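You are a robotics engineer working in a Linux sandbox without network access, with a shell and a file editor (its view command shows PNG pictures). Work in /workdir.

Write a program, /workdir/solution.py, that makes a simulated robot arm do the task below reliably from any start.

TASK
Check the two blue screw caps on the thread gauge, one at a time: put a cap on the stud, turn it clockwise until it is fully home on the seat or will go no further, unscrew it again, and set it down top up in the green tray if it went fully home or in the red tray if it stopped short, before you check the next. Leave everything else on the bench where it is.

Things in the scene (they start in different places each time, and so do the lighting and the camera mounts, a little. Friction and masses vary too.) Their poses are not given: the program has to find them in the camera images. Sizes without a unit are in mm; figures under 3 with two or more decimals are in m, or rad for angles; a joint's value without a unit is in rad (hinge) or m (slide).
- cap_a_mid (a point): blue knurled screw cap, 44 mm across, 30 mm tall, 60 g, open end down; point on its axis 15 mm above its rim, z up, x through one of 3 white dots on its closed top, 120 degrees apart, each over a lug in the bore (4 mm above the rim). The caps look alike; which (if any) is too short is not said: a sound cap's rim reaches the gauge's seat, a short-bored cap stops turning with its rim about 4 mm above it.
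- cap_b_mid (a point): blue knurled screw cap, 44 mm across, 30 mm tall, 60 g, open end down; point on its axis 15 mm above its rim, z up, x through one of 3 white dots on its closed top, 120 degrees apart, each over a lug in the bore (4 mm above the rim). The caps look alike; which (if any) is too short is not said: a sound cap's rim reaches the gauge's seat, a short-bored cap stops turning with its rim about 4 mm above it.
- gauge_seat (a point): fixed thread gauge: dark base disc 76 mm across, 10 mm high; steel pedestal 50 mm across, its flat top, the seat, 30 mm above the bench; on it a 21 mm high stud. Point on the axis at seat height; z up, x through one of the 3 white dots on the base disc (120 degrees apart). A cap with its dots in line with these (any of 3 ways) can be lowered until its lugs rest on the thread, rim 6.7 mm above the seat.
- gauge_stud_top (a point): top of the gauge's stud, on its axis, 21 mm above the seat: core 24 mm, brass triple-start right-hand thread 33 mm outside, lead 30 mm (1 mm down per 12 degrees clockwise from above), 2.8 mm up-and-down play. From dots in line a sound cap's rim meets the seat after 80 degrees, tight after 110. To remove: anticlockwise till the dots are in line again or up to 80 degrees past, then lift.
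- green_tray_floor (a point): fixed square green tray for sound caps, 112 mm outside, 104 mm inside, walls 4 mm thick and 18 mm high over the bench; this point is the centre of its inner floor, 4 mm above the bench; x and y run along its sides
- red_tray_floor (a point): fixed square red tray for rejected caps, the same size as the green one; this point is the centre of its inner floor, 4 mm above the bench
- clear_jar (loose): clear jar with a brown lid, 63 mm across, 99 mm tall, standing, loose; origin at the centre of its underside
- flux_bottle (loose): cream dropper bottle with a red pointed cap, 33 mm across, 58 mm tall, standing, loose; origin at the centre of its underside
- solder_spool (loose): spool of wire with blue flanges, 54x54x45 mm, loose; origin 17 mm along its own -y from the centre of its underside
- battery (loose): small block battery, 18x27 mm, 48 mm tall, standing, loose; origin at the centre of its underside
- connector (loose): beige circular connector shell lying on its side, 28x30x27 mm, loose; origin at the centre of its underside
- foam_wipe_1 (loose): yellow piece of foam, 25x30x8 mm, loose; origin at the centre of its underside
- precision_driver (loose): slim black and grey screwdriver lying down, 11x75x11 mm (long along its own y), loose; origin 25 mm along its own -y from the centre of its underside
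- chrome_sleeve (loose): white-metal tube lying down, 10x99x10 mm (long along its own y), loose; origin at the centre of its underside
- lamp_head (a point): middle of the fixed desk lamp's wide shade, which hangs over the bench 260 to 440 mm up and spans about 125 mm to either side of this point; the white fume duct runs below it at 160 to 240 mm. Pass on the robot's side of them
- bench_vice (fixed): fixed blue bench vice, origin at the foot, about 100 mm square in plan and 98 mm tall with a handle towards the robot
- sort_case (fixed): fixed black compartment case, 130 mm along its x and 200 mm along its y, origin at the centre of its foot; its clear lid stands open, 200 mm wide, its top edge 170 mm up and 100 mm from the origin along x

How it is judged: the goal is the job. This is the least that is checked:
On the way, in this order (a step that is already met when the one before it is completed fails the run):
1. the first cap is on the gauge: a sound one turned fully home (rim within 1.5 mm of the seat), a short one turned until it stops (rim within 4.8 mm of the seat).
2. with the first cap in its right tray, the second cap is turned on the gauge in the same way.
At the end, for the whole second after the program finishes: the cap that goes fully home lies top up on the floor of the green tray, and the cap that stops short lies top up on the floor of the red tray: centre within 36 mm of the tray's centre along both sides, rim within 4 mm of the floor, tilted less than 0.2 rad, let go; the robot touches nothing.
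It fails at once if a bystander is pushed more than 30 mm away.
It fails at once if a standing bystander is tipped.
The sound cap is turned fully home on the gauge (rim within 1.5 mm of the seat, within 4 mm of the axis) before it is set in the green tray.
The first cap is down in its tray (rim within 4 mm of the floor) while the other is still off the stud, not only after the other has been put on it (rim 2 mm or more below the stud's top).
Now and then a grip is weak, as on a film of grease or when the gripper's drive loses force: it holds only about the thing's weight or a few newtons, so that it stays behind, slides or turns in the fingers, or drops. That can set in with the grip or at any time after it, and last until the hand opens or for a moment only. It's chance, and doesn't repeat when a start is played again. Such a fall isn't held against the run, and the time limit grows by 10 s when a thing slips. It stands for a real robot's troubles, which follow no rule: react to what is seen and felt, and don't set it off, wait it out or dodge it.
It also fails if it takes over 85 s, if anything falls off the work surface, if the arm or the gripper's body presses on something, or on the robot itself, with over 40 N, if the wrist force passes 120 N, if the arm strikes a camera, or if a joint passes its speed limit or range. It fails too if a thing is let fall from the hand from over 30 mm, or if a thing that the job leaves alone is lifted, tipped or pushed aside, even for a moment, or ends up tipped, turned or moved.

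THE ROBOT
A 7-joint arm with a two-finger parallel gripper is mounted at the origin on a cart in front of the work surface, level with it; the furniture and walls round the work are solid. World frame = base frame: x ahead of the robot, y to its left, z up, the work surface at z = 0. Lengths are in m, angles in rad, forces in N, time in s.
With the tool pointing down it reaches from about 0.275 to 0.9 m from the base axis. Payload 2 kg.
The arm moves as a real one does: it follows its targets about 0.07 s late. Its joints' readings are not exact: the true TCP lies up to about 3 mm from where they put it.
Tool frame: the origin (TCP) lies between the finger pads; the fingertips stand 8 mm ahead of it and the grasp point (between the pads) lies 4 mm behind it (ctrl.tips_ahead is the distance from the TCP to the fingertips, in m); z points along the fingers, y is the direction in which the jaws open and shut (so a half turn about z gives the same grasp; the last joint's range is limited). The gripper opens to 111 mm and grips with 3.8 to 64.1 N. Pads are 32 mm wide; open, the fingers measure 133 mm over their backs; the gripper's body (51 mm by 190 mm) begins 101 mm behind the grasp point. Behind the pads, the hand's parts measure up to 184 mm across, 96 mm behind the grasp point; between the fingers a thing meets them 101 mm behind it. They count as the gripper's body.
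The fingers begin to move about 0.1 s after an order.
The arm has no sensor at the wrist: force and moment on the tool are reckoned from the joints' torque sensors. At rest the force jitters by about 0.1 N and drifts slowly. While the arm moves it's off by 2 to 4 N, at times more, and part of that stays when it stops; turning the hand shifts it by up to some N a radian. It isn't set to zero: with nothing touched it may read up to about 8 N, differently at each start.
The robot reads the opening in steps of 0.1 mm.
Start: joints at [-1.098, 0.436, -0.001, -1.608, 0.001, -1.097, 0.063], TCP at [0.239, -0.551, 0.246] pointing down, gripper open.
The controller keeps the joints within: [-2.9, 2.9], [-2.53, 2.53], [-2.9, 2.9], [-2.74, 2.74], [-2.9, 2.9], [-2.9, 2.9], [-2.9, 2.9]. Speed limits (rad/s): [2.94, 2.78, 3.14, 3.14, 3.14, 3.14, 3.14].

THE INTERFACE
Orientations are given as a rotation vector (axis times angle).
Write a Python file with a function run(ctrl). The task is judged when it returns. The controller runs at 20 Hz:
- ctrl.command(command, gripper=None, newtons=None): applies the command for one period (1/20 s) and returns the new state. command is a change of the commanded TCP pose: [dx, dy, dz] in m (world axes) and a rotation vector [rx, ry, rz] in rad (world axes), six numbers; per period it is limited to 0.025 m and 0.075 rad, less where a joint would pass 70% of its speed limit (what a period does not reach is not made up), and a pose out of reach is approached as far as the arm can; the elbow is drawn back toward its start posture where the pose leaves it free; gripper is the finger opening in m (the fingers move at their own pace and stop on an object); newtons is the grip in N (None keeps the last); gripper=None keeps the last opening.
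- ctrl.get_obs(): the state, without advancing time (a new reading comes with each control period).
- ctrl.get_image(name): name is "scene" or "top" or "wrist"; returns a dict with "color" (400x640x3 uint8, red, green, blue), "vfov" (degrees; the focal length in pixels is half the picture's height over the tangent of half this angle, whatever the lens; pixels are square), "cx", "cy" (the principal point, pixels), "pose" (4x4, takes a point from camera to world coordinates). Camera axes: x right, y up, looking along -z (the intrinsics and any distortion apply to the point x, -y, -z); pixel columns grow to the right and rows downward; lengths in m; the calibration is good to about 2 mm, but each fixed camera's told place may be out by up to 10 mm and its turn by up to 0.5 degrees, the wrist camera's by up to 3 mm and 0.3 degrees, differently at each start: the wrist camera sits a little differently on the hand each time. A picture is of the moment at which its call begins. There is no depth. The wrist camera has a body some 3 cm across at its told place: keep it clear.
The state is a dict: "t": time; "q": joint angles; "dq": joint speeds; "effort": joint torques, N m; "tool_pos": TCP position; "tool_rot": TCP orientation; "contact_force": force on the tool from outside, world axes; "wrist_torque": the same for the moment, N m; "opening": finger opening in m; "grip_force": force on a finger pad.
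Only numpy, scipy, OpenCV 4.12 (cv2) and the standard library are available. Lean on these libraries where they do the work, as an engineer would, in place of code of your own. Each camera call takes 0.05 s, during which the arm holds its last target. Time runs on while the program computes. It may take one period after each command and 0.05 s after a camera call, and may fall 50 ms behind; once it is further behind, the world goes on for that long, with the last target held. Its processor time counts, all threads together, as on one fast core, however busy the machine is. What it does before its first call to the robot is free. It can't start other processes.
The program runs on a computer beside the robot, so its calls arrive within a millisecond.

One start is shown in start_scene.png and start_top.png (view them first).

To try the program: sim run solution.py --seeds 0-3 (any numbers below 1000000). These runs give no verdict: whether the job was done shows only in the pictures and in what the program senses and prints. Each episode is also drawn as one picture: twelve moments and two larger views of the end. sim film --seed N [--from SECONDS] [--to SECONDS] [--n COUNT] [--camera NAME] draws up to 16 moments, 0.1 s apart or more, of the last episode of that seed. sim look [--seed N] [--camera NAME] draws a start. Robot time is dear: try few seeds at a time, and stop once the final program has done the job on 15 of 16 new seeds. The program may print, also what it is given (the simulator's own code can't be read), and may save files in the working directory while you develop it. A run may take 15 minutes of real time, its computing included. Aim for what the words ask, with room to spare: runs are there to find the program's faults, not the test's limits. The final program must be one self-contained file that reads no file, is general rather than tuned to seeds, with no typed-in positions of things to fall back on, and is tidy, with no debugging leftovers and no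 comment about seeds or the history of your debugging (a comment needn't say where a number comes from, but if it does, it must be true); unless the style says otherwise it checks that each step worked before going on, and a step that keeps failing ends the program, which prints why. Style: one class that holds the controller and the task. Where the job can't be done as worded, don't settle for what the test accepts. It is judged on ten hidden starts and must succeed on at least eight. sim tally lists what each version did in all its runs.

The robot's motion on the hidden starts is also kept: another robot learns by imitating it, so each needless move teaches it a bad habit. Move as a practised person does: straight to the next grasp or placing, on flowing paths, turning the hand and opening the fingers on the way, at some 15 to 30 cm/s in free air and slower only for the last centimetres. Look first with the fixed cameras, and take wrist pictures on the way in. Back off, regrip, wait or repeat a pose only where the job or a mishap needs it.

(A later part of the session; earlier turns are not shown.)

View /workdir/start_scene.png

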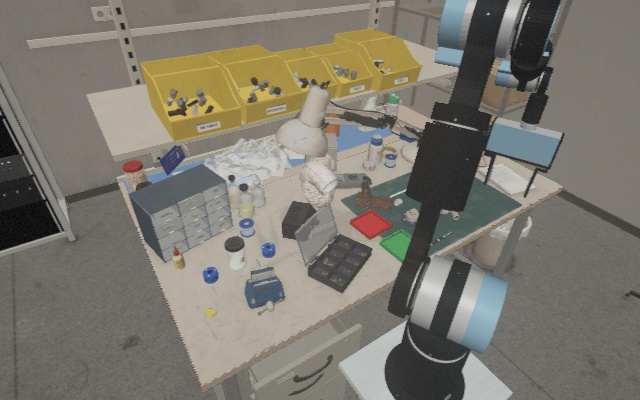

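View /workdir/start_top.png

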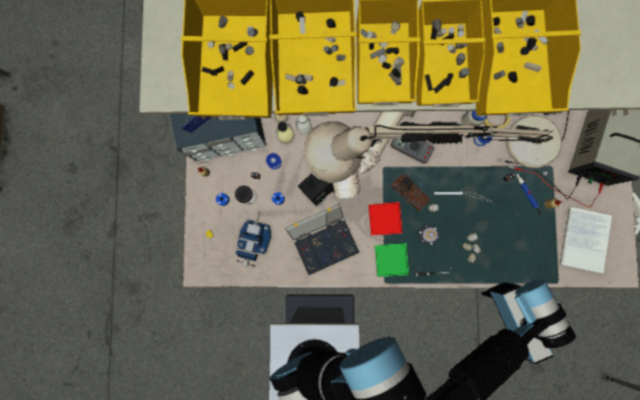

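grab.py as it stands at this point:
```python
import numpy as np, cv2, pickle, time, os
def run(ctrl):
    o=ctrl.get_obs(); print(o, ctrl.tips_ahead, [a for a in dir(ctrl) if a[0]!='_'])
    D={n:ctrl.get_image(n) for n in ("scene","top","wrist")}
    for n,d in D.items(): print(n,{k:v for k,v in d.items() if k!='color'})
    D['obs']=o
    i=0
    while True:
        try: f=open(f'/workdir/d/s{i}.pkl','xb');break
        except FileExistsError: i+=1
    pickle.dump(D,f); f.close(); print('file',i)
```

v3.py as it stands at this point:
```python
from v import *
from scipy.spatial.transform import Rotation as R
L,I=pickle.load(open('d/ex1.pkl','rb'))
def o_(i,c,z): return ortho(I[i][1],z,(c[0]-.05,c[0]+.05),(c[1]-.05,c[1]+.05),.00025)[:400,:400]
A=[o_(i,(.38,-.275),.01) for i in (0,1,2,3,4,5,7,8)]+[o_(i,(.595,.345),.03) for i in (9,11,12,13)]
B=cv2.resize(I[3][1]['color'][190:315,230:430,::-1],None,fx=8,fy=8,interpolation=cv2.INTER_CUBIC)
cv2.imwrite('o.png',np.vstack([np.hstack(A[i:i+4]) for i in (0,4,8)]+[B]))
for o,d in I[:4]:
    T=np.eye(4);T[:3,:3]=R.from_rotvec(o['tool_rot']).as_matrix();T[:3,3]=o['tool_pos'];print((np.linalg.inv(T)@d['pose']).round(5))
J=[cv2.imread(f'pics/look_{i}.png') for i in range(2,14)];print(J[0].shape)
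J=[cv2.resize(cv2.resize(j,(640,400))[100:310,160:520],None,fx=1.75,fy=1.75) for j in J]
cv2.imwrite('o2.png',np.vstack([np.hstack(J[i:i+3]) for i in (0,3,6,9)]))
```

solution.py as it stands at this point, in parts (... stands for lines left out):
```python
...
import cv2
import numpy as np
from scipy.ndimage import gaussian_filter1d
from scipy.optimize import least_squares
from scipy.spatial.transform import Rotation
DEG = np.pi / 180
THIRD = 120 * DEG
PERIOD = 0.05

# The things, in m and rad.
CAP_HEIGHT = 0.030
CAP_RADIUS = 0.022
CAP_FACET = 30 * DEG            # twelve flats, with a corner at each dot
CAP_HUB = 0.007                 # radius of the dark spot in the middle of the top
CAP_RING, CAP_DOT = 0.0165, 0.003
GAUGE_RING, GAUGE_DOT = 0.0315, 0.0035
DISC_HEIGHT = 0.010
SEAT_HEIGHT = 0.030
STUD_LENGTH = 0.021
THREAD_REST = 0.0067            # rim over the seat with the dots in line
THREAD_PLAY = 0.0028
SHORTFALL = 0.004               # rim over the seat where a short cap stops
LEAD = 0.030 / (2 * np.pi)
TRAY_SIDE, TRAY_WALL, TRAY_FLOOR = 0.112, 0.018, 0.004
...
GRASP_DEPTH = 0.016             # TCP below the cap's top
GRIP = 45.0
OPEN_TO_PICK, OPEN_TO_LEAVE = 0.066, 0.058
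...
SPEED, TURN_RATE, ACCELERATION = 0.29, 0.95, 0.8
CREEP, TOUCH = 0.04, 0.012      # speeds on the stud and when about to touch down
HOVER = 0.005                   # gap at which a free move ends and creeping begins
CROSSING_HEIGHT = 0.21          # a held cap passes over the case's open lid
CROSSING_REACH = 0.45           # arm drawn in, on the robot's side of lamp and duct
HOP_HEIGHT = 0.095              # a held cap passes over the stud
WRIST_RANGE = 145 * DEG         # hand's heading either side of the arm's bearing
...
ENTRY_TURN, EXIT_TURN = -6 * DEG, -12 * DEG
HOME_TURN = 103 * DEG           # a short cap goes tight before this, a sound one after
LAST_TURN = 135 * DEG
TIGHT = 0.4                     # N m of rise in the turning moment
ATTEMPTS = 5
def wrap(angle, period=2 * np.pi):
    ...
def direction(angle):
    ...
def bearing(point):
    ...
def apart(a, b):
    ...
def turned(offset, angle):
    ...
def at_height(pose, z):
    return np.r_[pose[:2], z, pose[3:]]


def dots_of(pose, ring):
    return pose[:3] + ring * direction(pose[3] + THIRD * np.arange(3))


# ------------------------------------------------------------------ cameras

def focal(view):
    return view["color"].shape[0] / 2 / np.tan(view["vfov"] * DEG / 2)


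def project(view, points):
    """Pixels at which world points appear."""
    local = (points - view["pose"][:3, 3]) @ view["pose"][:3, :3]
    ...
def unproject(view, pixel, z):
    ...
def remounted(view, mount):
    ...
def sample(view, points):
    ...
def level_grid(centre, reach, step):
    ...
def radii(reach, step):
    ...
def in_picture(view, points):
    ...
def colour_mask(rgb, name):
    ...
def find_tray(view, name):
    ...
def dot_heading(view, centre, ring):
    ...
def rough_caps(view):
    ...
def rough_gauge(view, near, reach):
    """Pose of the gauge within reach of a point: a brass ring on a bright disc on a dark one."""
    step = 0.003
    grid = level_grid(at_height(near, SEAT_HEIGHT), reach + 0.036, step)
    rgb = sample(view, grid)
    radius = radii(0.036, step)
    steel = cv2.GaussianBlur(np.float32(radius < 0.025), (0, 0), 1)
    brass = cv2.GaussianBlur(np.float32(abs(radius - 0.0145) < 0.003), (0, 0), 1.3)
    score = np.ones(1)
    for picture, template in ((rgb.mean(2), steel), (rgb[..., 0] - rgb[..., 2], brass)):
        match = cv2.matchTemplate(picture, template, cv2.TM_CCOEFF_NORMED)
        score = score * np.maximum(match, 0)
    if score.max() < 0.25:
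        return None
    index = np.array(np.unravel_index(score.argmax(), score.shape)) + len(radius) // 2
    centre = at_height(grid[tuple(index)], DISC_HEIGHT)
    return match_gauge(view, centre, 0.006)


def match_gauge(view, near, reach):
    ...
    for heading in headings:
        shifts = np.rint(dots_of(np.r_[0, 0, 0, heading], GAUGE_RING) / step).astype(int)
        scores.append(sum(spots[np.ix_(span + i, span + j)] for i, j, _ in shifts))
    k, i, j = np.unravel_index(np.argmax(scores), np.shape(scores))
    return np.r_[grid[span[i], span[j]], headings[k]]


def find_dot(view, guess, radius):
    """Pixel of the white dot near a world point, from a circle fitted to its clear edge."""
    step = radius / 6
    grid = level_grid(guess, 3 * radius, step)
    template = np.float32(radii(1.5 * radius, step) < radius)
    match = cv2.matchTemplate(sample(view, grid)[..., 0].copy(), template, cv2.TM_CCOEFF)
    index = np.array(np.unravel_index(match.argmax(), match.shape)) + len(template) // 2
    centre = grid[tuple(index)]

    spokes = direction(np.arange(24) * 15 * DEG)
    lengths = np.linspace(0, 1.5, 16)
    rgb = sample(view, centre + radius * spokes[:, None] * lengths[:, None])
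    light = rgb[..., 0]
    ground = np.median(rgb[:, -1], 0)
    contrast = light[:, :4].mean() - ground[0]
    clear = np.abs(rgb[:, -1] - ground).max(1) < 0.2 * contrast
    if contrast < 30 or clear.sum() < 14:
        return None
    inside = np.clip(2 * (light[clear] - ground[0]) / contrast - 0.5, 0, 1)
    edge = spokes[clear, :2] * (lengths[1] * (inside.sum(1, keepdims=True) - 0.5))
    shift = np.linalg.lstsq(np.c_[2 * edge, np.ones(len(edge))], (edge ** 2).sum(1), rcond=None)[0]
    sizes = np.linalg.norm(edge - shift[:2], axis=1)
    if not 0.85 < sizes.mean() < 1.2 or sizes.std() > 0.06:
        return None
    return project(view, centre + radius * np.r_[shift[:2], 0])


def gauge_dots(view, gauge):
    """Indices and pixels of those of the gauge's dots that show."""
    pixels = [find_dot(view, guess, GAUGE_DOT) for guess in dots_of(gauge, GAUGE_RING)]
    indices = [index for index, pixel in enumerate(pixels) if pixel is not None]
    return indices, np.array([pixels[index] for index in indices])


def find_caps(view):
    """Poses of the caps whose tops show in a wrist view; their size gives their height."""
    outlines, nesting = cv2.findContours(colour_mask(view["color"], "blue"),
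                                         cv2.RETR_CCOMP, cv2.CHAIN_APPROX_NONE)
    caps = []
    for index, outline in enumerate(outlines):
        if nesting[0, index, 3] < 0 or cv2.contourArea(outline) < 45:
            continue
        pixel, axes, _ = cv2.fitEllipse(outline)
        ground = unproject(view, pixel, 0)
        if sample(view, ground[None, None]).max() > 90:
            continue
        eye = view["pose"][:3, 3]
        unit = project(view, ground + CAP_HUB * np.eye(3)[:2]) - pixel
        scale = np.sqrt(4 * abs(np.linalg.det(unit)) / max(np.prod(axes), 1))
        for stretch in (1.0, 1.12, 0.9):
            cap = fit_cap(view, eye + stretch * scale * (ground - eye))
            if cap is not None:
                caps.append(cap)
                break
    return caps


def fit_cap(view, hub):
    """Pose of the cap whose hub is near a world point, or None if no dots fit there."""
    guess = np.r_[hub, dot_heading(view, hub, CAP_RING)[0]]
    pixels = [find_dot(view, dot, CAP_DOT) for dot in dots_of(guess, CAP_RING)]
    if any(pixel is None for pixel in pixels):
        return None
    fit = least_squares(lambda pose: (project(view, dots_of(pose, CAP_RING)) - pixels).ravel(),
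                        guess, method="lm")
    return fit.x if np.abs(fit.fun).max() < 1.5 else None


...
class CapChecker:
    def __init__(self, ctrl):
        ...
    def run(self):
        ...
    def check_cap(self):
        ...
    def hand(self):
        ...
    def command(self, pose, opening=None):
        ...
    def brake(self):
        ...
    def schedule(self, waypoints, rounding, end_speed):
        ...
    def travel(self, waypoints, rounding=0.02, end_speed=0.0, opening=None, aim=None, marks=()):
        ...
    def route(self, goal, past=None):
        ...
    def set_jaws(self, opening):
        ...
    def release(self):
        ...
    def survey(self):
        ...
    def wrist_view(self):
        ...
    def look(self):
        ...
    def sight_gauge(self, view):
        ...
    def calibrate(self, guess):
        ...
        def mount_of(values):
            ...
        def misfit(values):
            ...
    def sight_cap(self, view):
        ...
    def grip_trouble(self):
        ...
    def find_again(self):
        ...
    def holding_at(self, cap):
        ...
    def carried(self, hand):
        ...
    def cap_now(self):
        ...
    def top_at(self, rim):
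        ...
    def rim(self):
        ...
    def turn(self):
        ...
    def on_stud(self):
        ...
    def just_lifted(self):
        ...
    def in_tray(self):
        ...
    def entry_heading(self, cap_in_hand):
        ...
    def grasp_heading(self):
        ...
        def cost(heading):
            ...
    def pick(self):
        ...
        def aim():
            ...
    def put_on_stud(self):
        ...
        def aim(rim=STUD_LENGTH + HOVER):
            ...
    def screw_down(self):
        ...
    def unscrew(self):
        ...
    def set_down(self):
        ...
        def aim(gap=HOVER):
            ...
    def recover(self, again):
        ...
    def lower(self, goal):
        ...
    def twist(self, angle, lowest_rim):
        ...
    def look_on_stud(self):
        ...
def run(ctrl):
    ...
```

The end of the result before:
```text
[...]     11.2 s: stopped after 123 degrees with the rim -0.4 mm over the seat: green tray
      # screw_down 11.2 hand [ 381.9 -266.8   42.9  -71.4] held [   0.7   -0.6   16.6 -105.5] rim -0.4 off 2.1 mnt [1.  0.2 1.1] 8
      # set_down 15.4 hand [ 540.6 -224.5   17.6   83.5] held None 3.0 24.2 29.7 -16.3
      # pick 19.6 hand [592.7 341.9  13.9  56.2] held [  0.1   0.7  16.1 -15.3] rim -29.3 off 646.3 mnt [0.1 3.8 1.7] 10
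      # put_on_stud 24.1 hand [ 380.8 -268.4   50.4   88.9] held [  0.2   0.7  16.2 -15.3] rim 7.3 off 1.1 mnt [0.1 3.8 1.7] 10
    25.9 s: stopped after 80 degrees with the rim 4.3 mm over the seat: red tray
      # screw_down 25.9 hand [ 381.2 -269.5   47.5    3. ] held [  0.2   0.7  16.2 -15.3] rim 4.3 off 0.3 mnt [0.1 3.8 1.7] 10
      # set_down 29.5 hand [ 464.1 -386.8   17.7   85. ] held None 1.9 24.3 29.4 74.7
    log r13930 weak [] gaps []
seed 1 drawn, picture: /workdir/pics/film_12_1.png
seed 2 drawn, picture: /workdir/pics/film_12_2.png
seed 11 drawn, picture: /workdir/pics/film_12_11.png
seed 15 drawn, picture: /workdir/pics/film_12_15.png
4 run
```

```bash
cd /workdir; wc -l solution.py; cat > t3.py <<'E'
from solution import *
import pickle,sys
np.set_printoptions(precision=1,suppress=True,linewidth=200)
U=np.array([1e3,1e3,1e3,1/DEG]);f=lambda p:None if p is None else p*U
J=[]
for n in sys.argv[1:]:
    L,I=pickle.load(open(f'd/{n}.pkl','rb'));v=I[0][2]
    G=rough_gauge(v,(find_tray(v,'green')+find_tray(v,'red'))/2,.3);print(n,f(G),[f(c) for c in rough_caps(v)])
    for _,o,v in I[1:7]:
        g=rough_gauge(v,G,.03)
        print(round(o['t'],2),round(apart(v['pose'][:3,3],G),3),f(g),None if g is None else gauge_dots(v,g)[0],[f(c) for c in find_caps(v)])
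    J.append(np.hstack([I[i][2]['color'][...,::-1] for i in (1,3,6)]))
cv2.imwrite('o.png',np.vstack(J))
E
python3 t3.py r90373 r62563 r16145 r13930
```

View /workdir/o.png

```text
834 solution.py
r90373 [ 507.  -244.8   10.    64. ] [array([585.4, 125. ,  30. , -59. ]), array([571.8, 350.9,  30. ,  49.8])]
1.3 0.146 None None []
1.5 0.094 None None []
1.65 0.062 [ 522.  -237.8   10.    64. ] [] []
2.85 0.318 None None []
3.1 0.353 None None [array([597. , 130.8,  25.4, -58.8])]
3.3 0.357 None None []
r62563 [ 536.1 -233.    10.    66. ] [array([571.9, 352.2,  30. , -39.2]), array([632.7, 129.2,  30. ,  59.8])]
1.35 0.122 [ 539.1 -225.    10.    66. ] [] []
1.55 0.076 [ 539.1 -224.    10.    66. ] [] []
1.75 0.077 [ 539.1 -224.    10.    66. ] [] []
2.95 0.408 None None [array([566.1, 354.2,  28.8, -38.2])]
3.2 0.442 None None []
3.4 0.443 None None []
r16145 [ 373.8 -252.7   10.    54. ] [array([573.1, 350.7,  30. , -29.4]), array([617.4, 143.1,  30. , -11.1])]
1.05 0.161 None None []
1.25 0.111 None None []
1.45 0.068 None None []
2.95 0.41 None None [array([626.3, 136.9,  31. ,  -9.2])]
3.2 0.448 None None [array([626.5, 136.2,  30.5,  -9. ])]
3.4 0.451 None None [array([626.6, 135.8,  30.2,  -9.3])]
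r13930 [ 384.4 -266.2   10.    68. ] [array([615.3, 142.5,  30. , -52. ]), array([602.3, 343.4,  30. ,  40.6])]
1.05 0.122 None None []
1.25 0.069 None None []
1.45 0.057 [ 378.4 -266.2   10.    70. ] [0, 1] []
2.95 0.506 None None [array([605.9, 140.6,  30. , -51.5]), array([589.3, 339.9,  29.8,  42.6])]
3.2 0.537 None None [array([605.5, 139.2,  28.6, -51.5]), array([589.6, 338.5,  28.9,  42.4])]
3.4 0.536 None None [array([605.7, 138.8,  28.1, -51.6]), array([590. , 338.3,  28.6,  42.4])]
```

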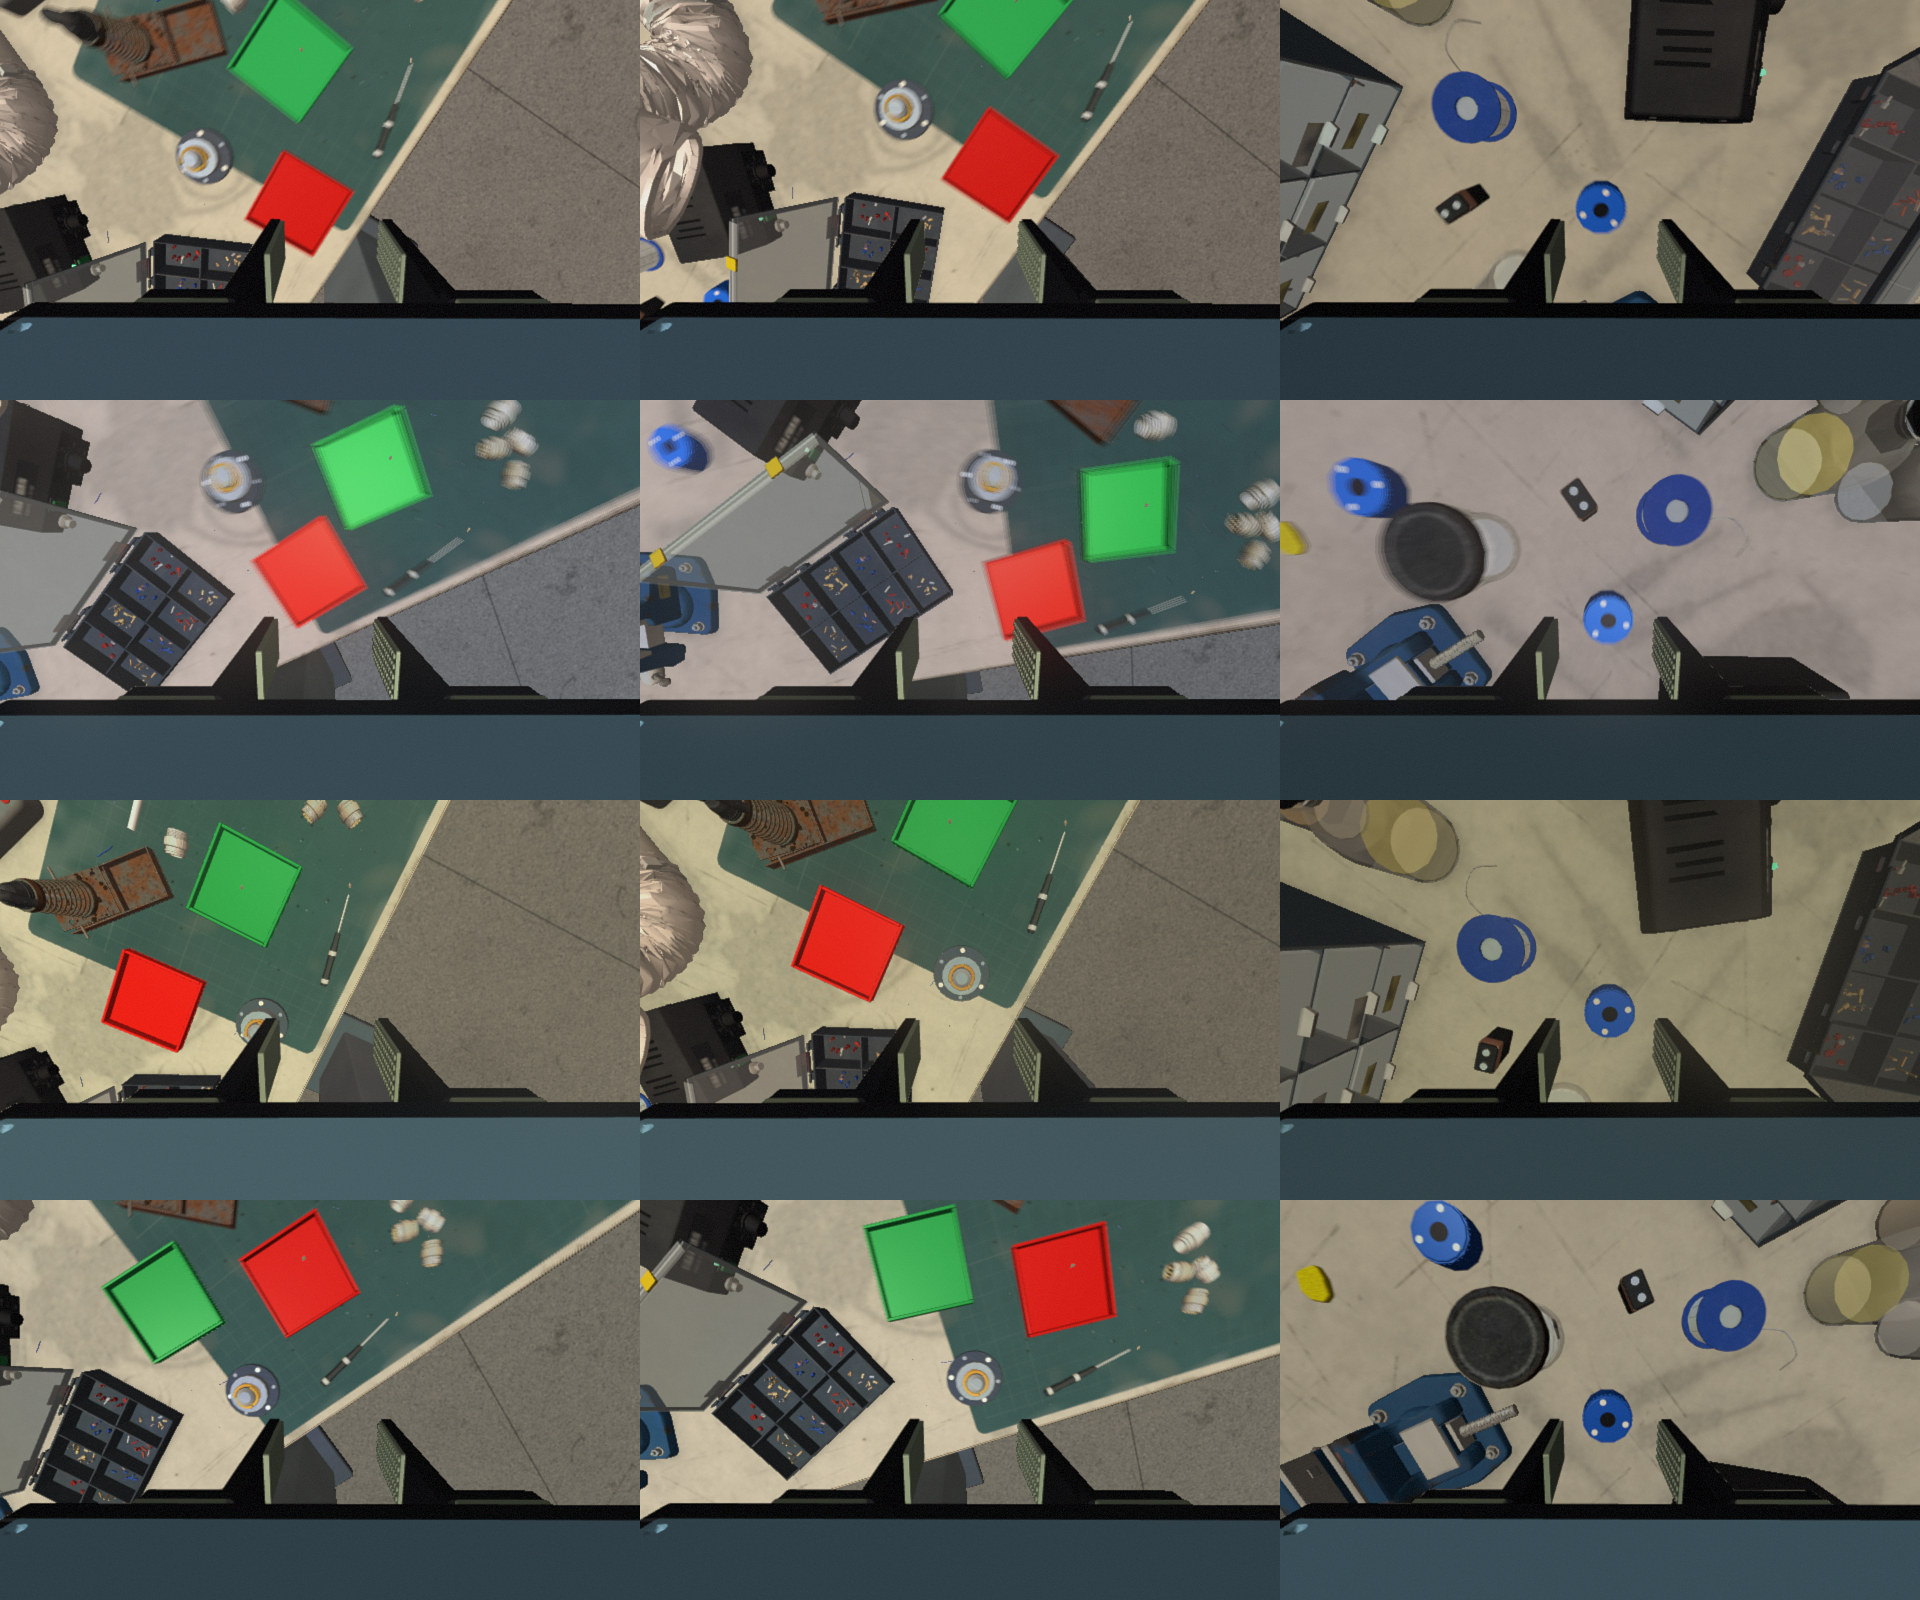

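```bash
cd /workdir; cat > ed.py <<'E'
s=open('solution.py').read()
def rep(a,b):
    global s
    assert s.count(a)==1,(s.count(a),a)
    s=s.replace(a,b)
def sec(a,b,t):
    global s
    i=s.index(a);j=s.index(b,i);s=s[:i]+t+s[j:]
def save(): open('solution.py','w').write(s)
E
python3 - <<'E'
from ed import *
rep('GAUGE_RING, GAUGE_DOT = 0.0315, 0.0035\n','GAUGE_RING, GAUGE_DOT = 0.0315, 0.0035\nSCREW_RING, SCREW_HEAD = 0.032, 0.0027      # grey screws midway between the gauge\'s dots\n')
rep('''

# ------------------------------------------------------------------ cameras''','''

def marks_of(gauge):
    """The gauge's three dots, then its three screws."""
    screws = gauge + [0, 0, 0, THIRD / 2]
    return np.r_[dots_of(gauge, GAUGE_RING), dots_of(screws, SCREW_RING)]


# ------------------------------------------------------------------ cameras''')
sec('def find_dot','    index = np.array(np.unravel_index(match','''def find_dot(view, guess, radius, reach, smear):
    """Pixel of the bright dot near a world point, from a circle fitted to its clear edge.

    The edge may be out of round by the share smear of the radius.
    """
    step = radius / 6
    grid = level_grid(guess, reach + 1.5 * radius, step)
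    template = np.float32(radii(1.5 * radius, step) < radius)
    match = cv2.matchTemplate(sample(view, grid)[..., 0].copy(), template, cv2.TM_CCOEFF_NORMED)
''')
rep('.max(1) < 0.2 * contrast\n    if contrast < 30','.max(1) < (0.16 + smear) * contrast\n    if contrast < 20')
rep('sizes.std() > 0.06','sizes.std() > smear')
sec('def gauge_dots','def find_caps','''def gauge_marks(view, gauge, reach):
    """Indices and pixels of the gauge's marks that show and agree on where it is."""
    indices, pixels, shifts = [], [], []
    for index, guess in enumerate(marks_of(gauge)):
        pixel = find_dot(view, guess, GAUGE_DOT if index < 3 else SCREW_HEAD, reach, 0.06)
        if pixel is not None:
            indices.append(index)
            pixels.append(pixel)
            shifts.append(unproject(view, pixel, guess[2]) - guess)
    groups = [[i for i, other in enumerate(shifts) if apart(shift, other) < 0.3 * reach]
              for shift in shifts]
    best = max(groups, key=len, default=[])
    return [indices[i] for i in best], np.array([pixels[i] for i in best])


''')
rep('''        if sample(view, ground[None, None]).max() > 90:
            continue
''','''        edge = view["color"][outline[:, 0, 1], outline[:, 0, 0], 2].mean()
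        if sample(view, ground[None, None])[0, 0, 2] > 0.85 * edge:
            continue
''')
rep('find_dot(view, dot, CAP_DOT) for','find_dot(view, dot, CAP_DOT, 0.004, 0.15) for')
rep('score.max() < 0.25','score.max() < 0.08')
save()
E
cat > t4.py <<'E'
from solution import *
import solution,pickle,glob
np.set_printoptions(precision=2,suppress=True,linewidth=220)
L,I=pickle.load(open('d/ex1.pkl','rb'));S=[]
G0=np.r_[.3815,-.2738,.01,108*DEG]
for o,v in I[1:8]:
    d=gauge_marks(v,G0,.008);print(d[0]);S.append((v,d))
def res(x):
    M=np.eye(4);M[:3,:3]=Rotation.from_rotvec(x[3:6]).as_matrix();M[:3,3]=x[:3]
    P=np.r_[dots_of(x[6:10],x[10]),dots_of(x[6:10]+[0,0,x[12],THIRD/2+x[13]],x[11])]
    return np.concatenate([(project(dict(v,pose=v['pose']@M),P[d[0]])-d[1]).ravel()/.2 for v,d in S]+[x[:3]/.002,x[3:6]/.003])
r=least_squares(res,np.r_[np.zeros(6),G0,.0315,.032,0,0],x_scale=.001);print(r.x*1e3,r.fun.std()*.2)
tops=[pickle.load(open(f'd/s{i}.pkl','rb'))['top'] for i in range(6)]+[pickle.load(open(f'd/{n}.pkl','rb'))[1][0][2] for n in ('r90373','r62563')]
tops+=[dict(tops[1],color=cv2.imread(f'pics/look_{i}.png')[...,::-1].copy()) for i in range(2,14)]
def sc(view,near):
    step=.003;grid=level_grid(at_height(near,.03),.336,step);rgb=sample(view,grid);radius=radii(.036,step)
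    steel=cv2.GaussianBlur(np.float32(radius<.025),(0,0),1);brass=cv2.GaussianBlur(np.float32(abs(radius-.0145)<.003),(0,0),1.3)
    s=np.maximum(cv2.matchTemplate(rgb.mean(2),steel,5),0)*np.maximum(cv2.matchTemplate(rgb[...,0]-rgb[...,2],brass,5),0)
    a=s.max();i,j=np.unravel_index(s.argmax(),s.shape);s[i-8:i+8,j-8:j+8]=0;return np.array([a,s.max()])
H=np.arange(0,180,15)*DEG;print(H/DEG)
for v in tops:
    g,r=find_tray(v,'green'),find_tray(v,'red');C=rough_caps(v);out=[]
    for c in sorted(C[:2],key=lambda c:c[1]):
        grid=level_grid(at_height(c,.1),.14,.004);rgb=sample(v,grid);bench=np.median(rgb[20:-20,20:-20],axis=(0,1))
        w=np.clip(np.abs(rgb-bench).max(2)/bench.max()/.1-1,0,1);P=grid-c[:3]
        out.append(np.array([100*w[(abs(P@direction(h))<.045)&(abs(P@direction(h+np.pi/2))<.13)].mean() for h in H]).astype(int))
    print(sc(v,(g+r)/2),len(C),*out)
E
python3 t4.py; sed -i 's/gauge_dots(v,g)/gauge_marks(v,g,.008)/' t3.py; python3 t3.py r90373 r62563 r16145 r13930
```

```text
[0, 1, 2, 3, 4, 5]
[0, 1, 2, 3, 4, 5]
[1, 2, 4, 5]
[0, 1, 2, 4, 5]
[0, 2, 3, 4, 5]
[0, 1, 2, 3, 4, 5]
[0, 1, 2, 3, 4, 5]
[  -2.1     1.74    0.29    0.94   -8.49   -2.65  380.5  -274.98   12.31 1906.36   31.37   31.38    1.82   -0.26] 0.13572481991413993
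[  0.  15.  30.  45.  60.  75.  90. 105. 120. 135. 150. 165.]
[0.72 0.33] 2 [31 30 22 15 20 26 24 21 15 13 18 26] [32 32 25 15 11 11 14 13 14 14 15 25]
[0.8  0.28] 2 [28 31 27 20 23 28 26 21 13 12 12 20] [33 33 27 17 12 11 13 13 13 14 19 27]
[0.66 0.37] 2 [31 33 27 19 20 25 23 21 16 12 15 22] [32 28 18 10  9 10 14 15 15 13 20 30]
[0.54 0.36] 2 [32 31 24 15 19 24 22 19 16 12 16 26] [33 32 25 15 11 11 15 14 15 14 19 27]
[0.84 0.27] 2 [34 32 25 22 23 24 24 18 14 13 18 27] [33 33 25 14  9 11 14 15 15 16 17 27]
[0.82 0.28] 2 [29 31 26 22 20 20 18 17 17 14 16 23] [33 33 26 17 11 12 16 14 14 14 18 27]
[0.56 0.33] 2 [31 32 26 20 20 22 21 20 19 14 17 24] [36 35 26 14 10 11 15 15 15 15 19 30]
[0.62 0.32] 2 [34 31 23 13 13 17 21 21 21 17 19 27] [34 35 28 17 10 11 15 16 14 13 18 27]
[0.85 0.3 ] 2 [29 30 26 22 23 26 23 19 14 12 14 23] [34 27 17 10  8  9 13 16 16 20 27 34]
[0.87 0.34] 2 [32 33 26 18 21 24 21 18 14 12 17 25] [32 30 20 11  8  9 13 15 16 16 19 28]
[0.54 0.34] 2 [31 32 26 17 21 27 25 22 16 12 14 23] [29 31 27 18 13 11 14 13 14 15 17 23]
[0.84 0.3 ] 2 [35 32 21 16 18 23 23 21 16 12 18 29] [32 34 29 18 12 11 15 13 15 15 20 26]
[0.7  0.35] 2 [28 30 25 20 22 26 24 20 14 12 12 21] [32 28 19 11  8  8 11 14 14 17 22 30]
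[0.57 0.33] 2 [30 31 24 20 20 22 20 20 18 15 18 23] [35 34 25 13 10 12 15 15 15 15 20 30]
[0.85 0.26] 2 [32 34 28 21 18 18 18 18 18 14 15 24] [32 31 24 17 12 11 11 10 14 16 21 28]
[0.85 0.28] 2 [30 29 21 15 21 27 25 21 14 14 19 26] [30 32 29 19 12 12 16 15 14 14 19 24]
[0.52 0.34] 2 [25 26 23 25 23 23 20 19 19 23 23 23] [23 27 25 19 15 11 14 11 13 14 18 19]
[0.66 0.33] 2 [33 30 23 12 12 17 21 21 21 17 19 27] [33 34 27 17 11 12 16 15 14 13 18 27]
[0.65 0.31] 2 [27 26 24 22 27 27 23 20 16 19 21 23] [36 33 24 14 11 14 16 16 16 16 24 33]
[0.8  0.31] 2 [31 31 23 20 22 25 24 18 13 12 16 26] [34 32 22 12  9 12 17 18 17 15 19 30]
r90373 [ 507.  -244.8   10.    64. ] [array([585.4, 125. ,  30. , -59. ]), array([571.8, 350.9,  30. ,  49.8])]
1.3 0.146 [ 521.  -237.8   10.    64. ] [] []
1.5 0.094 [ 522.  -237.8   10.    64. ] [] []
1.65 0.062 [ 522.  -237.8   10.    64. ] [] []
2.85 0.318 None None []
3.1 0.353 None None [array([597. , 130.8,  25.4, -58.8])]
3.3 0.357 None None [array([598. , 130.8,  25.4, -58.9])]
r62563 [ 536.1 -233.    10.    66. ] [array([571.9, 352.2,  30. , -39.2]), array([632.7, 129.2,  30. ,  59.8])]
1.35 0.122 [ 539.1 -225.    10.    66. ] [] []
1.55 0.076 [ 539.1 -224.    10.    66. ] [2] []
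1.75 0.077 [ 539.1 -224.    10.    66. ] [] []
2.95 0.408 None None [array([566.8, 352.7,  31.6, -38.1])]
3.2 0.442 None None [array([630.2, 128.3,  28.6, -59.3]), array([565.1, 352.6,  23.8, -38.6])]
3.4 0.443 None None [array([630.5, 127.7,  28. , -59.4])]
r16145 [ 373.8 -252.7   10.    54. ] [array([573.1, 350.7,  30. , -29.4]), array([617.4, 143.1,  30. , -11.1])]
1.05 0.161 None None []
1.25 0.111 [ 383.8 -262.7   10.    56. ] [0, 1, 2, 4, 5] []
1.45 0.068 [ 384.8 -261.7   10.    54. ] [0, 1, 2, 3, 4, 5] []
2.95 0.41 None None [array([626.3, 136.9,  31. ,  -9.2])]
3.2 0.448 None None [array([626.5, 136.2,  30.5,  -9. ])]
3.4 0.451 None None [array([626.6, 135.8,  30.2,  -9.3])]
r13930 [ 384.4 -266.2   10.    68. ] [array([615.3, 142.5,  30. , -52. ]), array([602.3, 343.4,  30. ,  40.6])]
1.05 0.122 [ 377.4 -265.2   10.    68. ] [1, 2, 4, 5] []
1.25 0.069 [ 377.4 -265.2   10.    68. ] [0, 1, 2, 4, 5] []
1.45 0.057 [ 378.4 -266.2   10.    70. ] [0, 1, 3, 4] []
2.95 0.506 None None [array([605.9, 140.6,  30.3, -51.6]), array([589.3, 339.9,  29.7,  42.6])]
3.2 0.537 None None [array([605.5, 139.2,  28.6, -51.5]), array([589.6, 338.5,  28.9,  42.4])]
3.4 0.536 None None [array([605.7, 138.8,  28.1, -51.6]), array([590. , 338.3,  28.7,  42.4])]
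```

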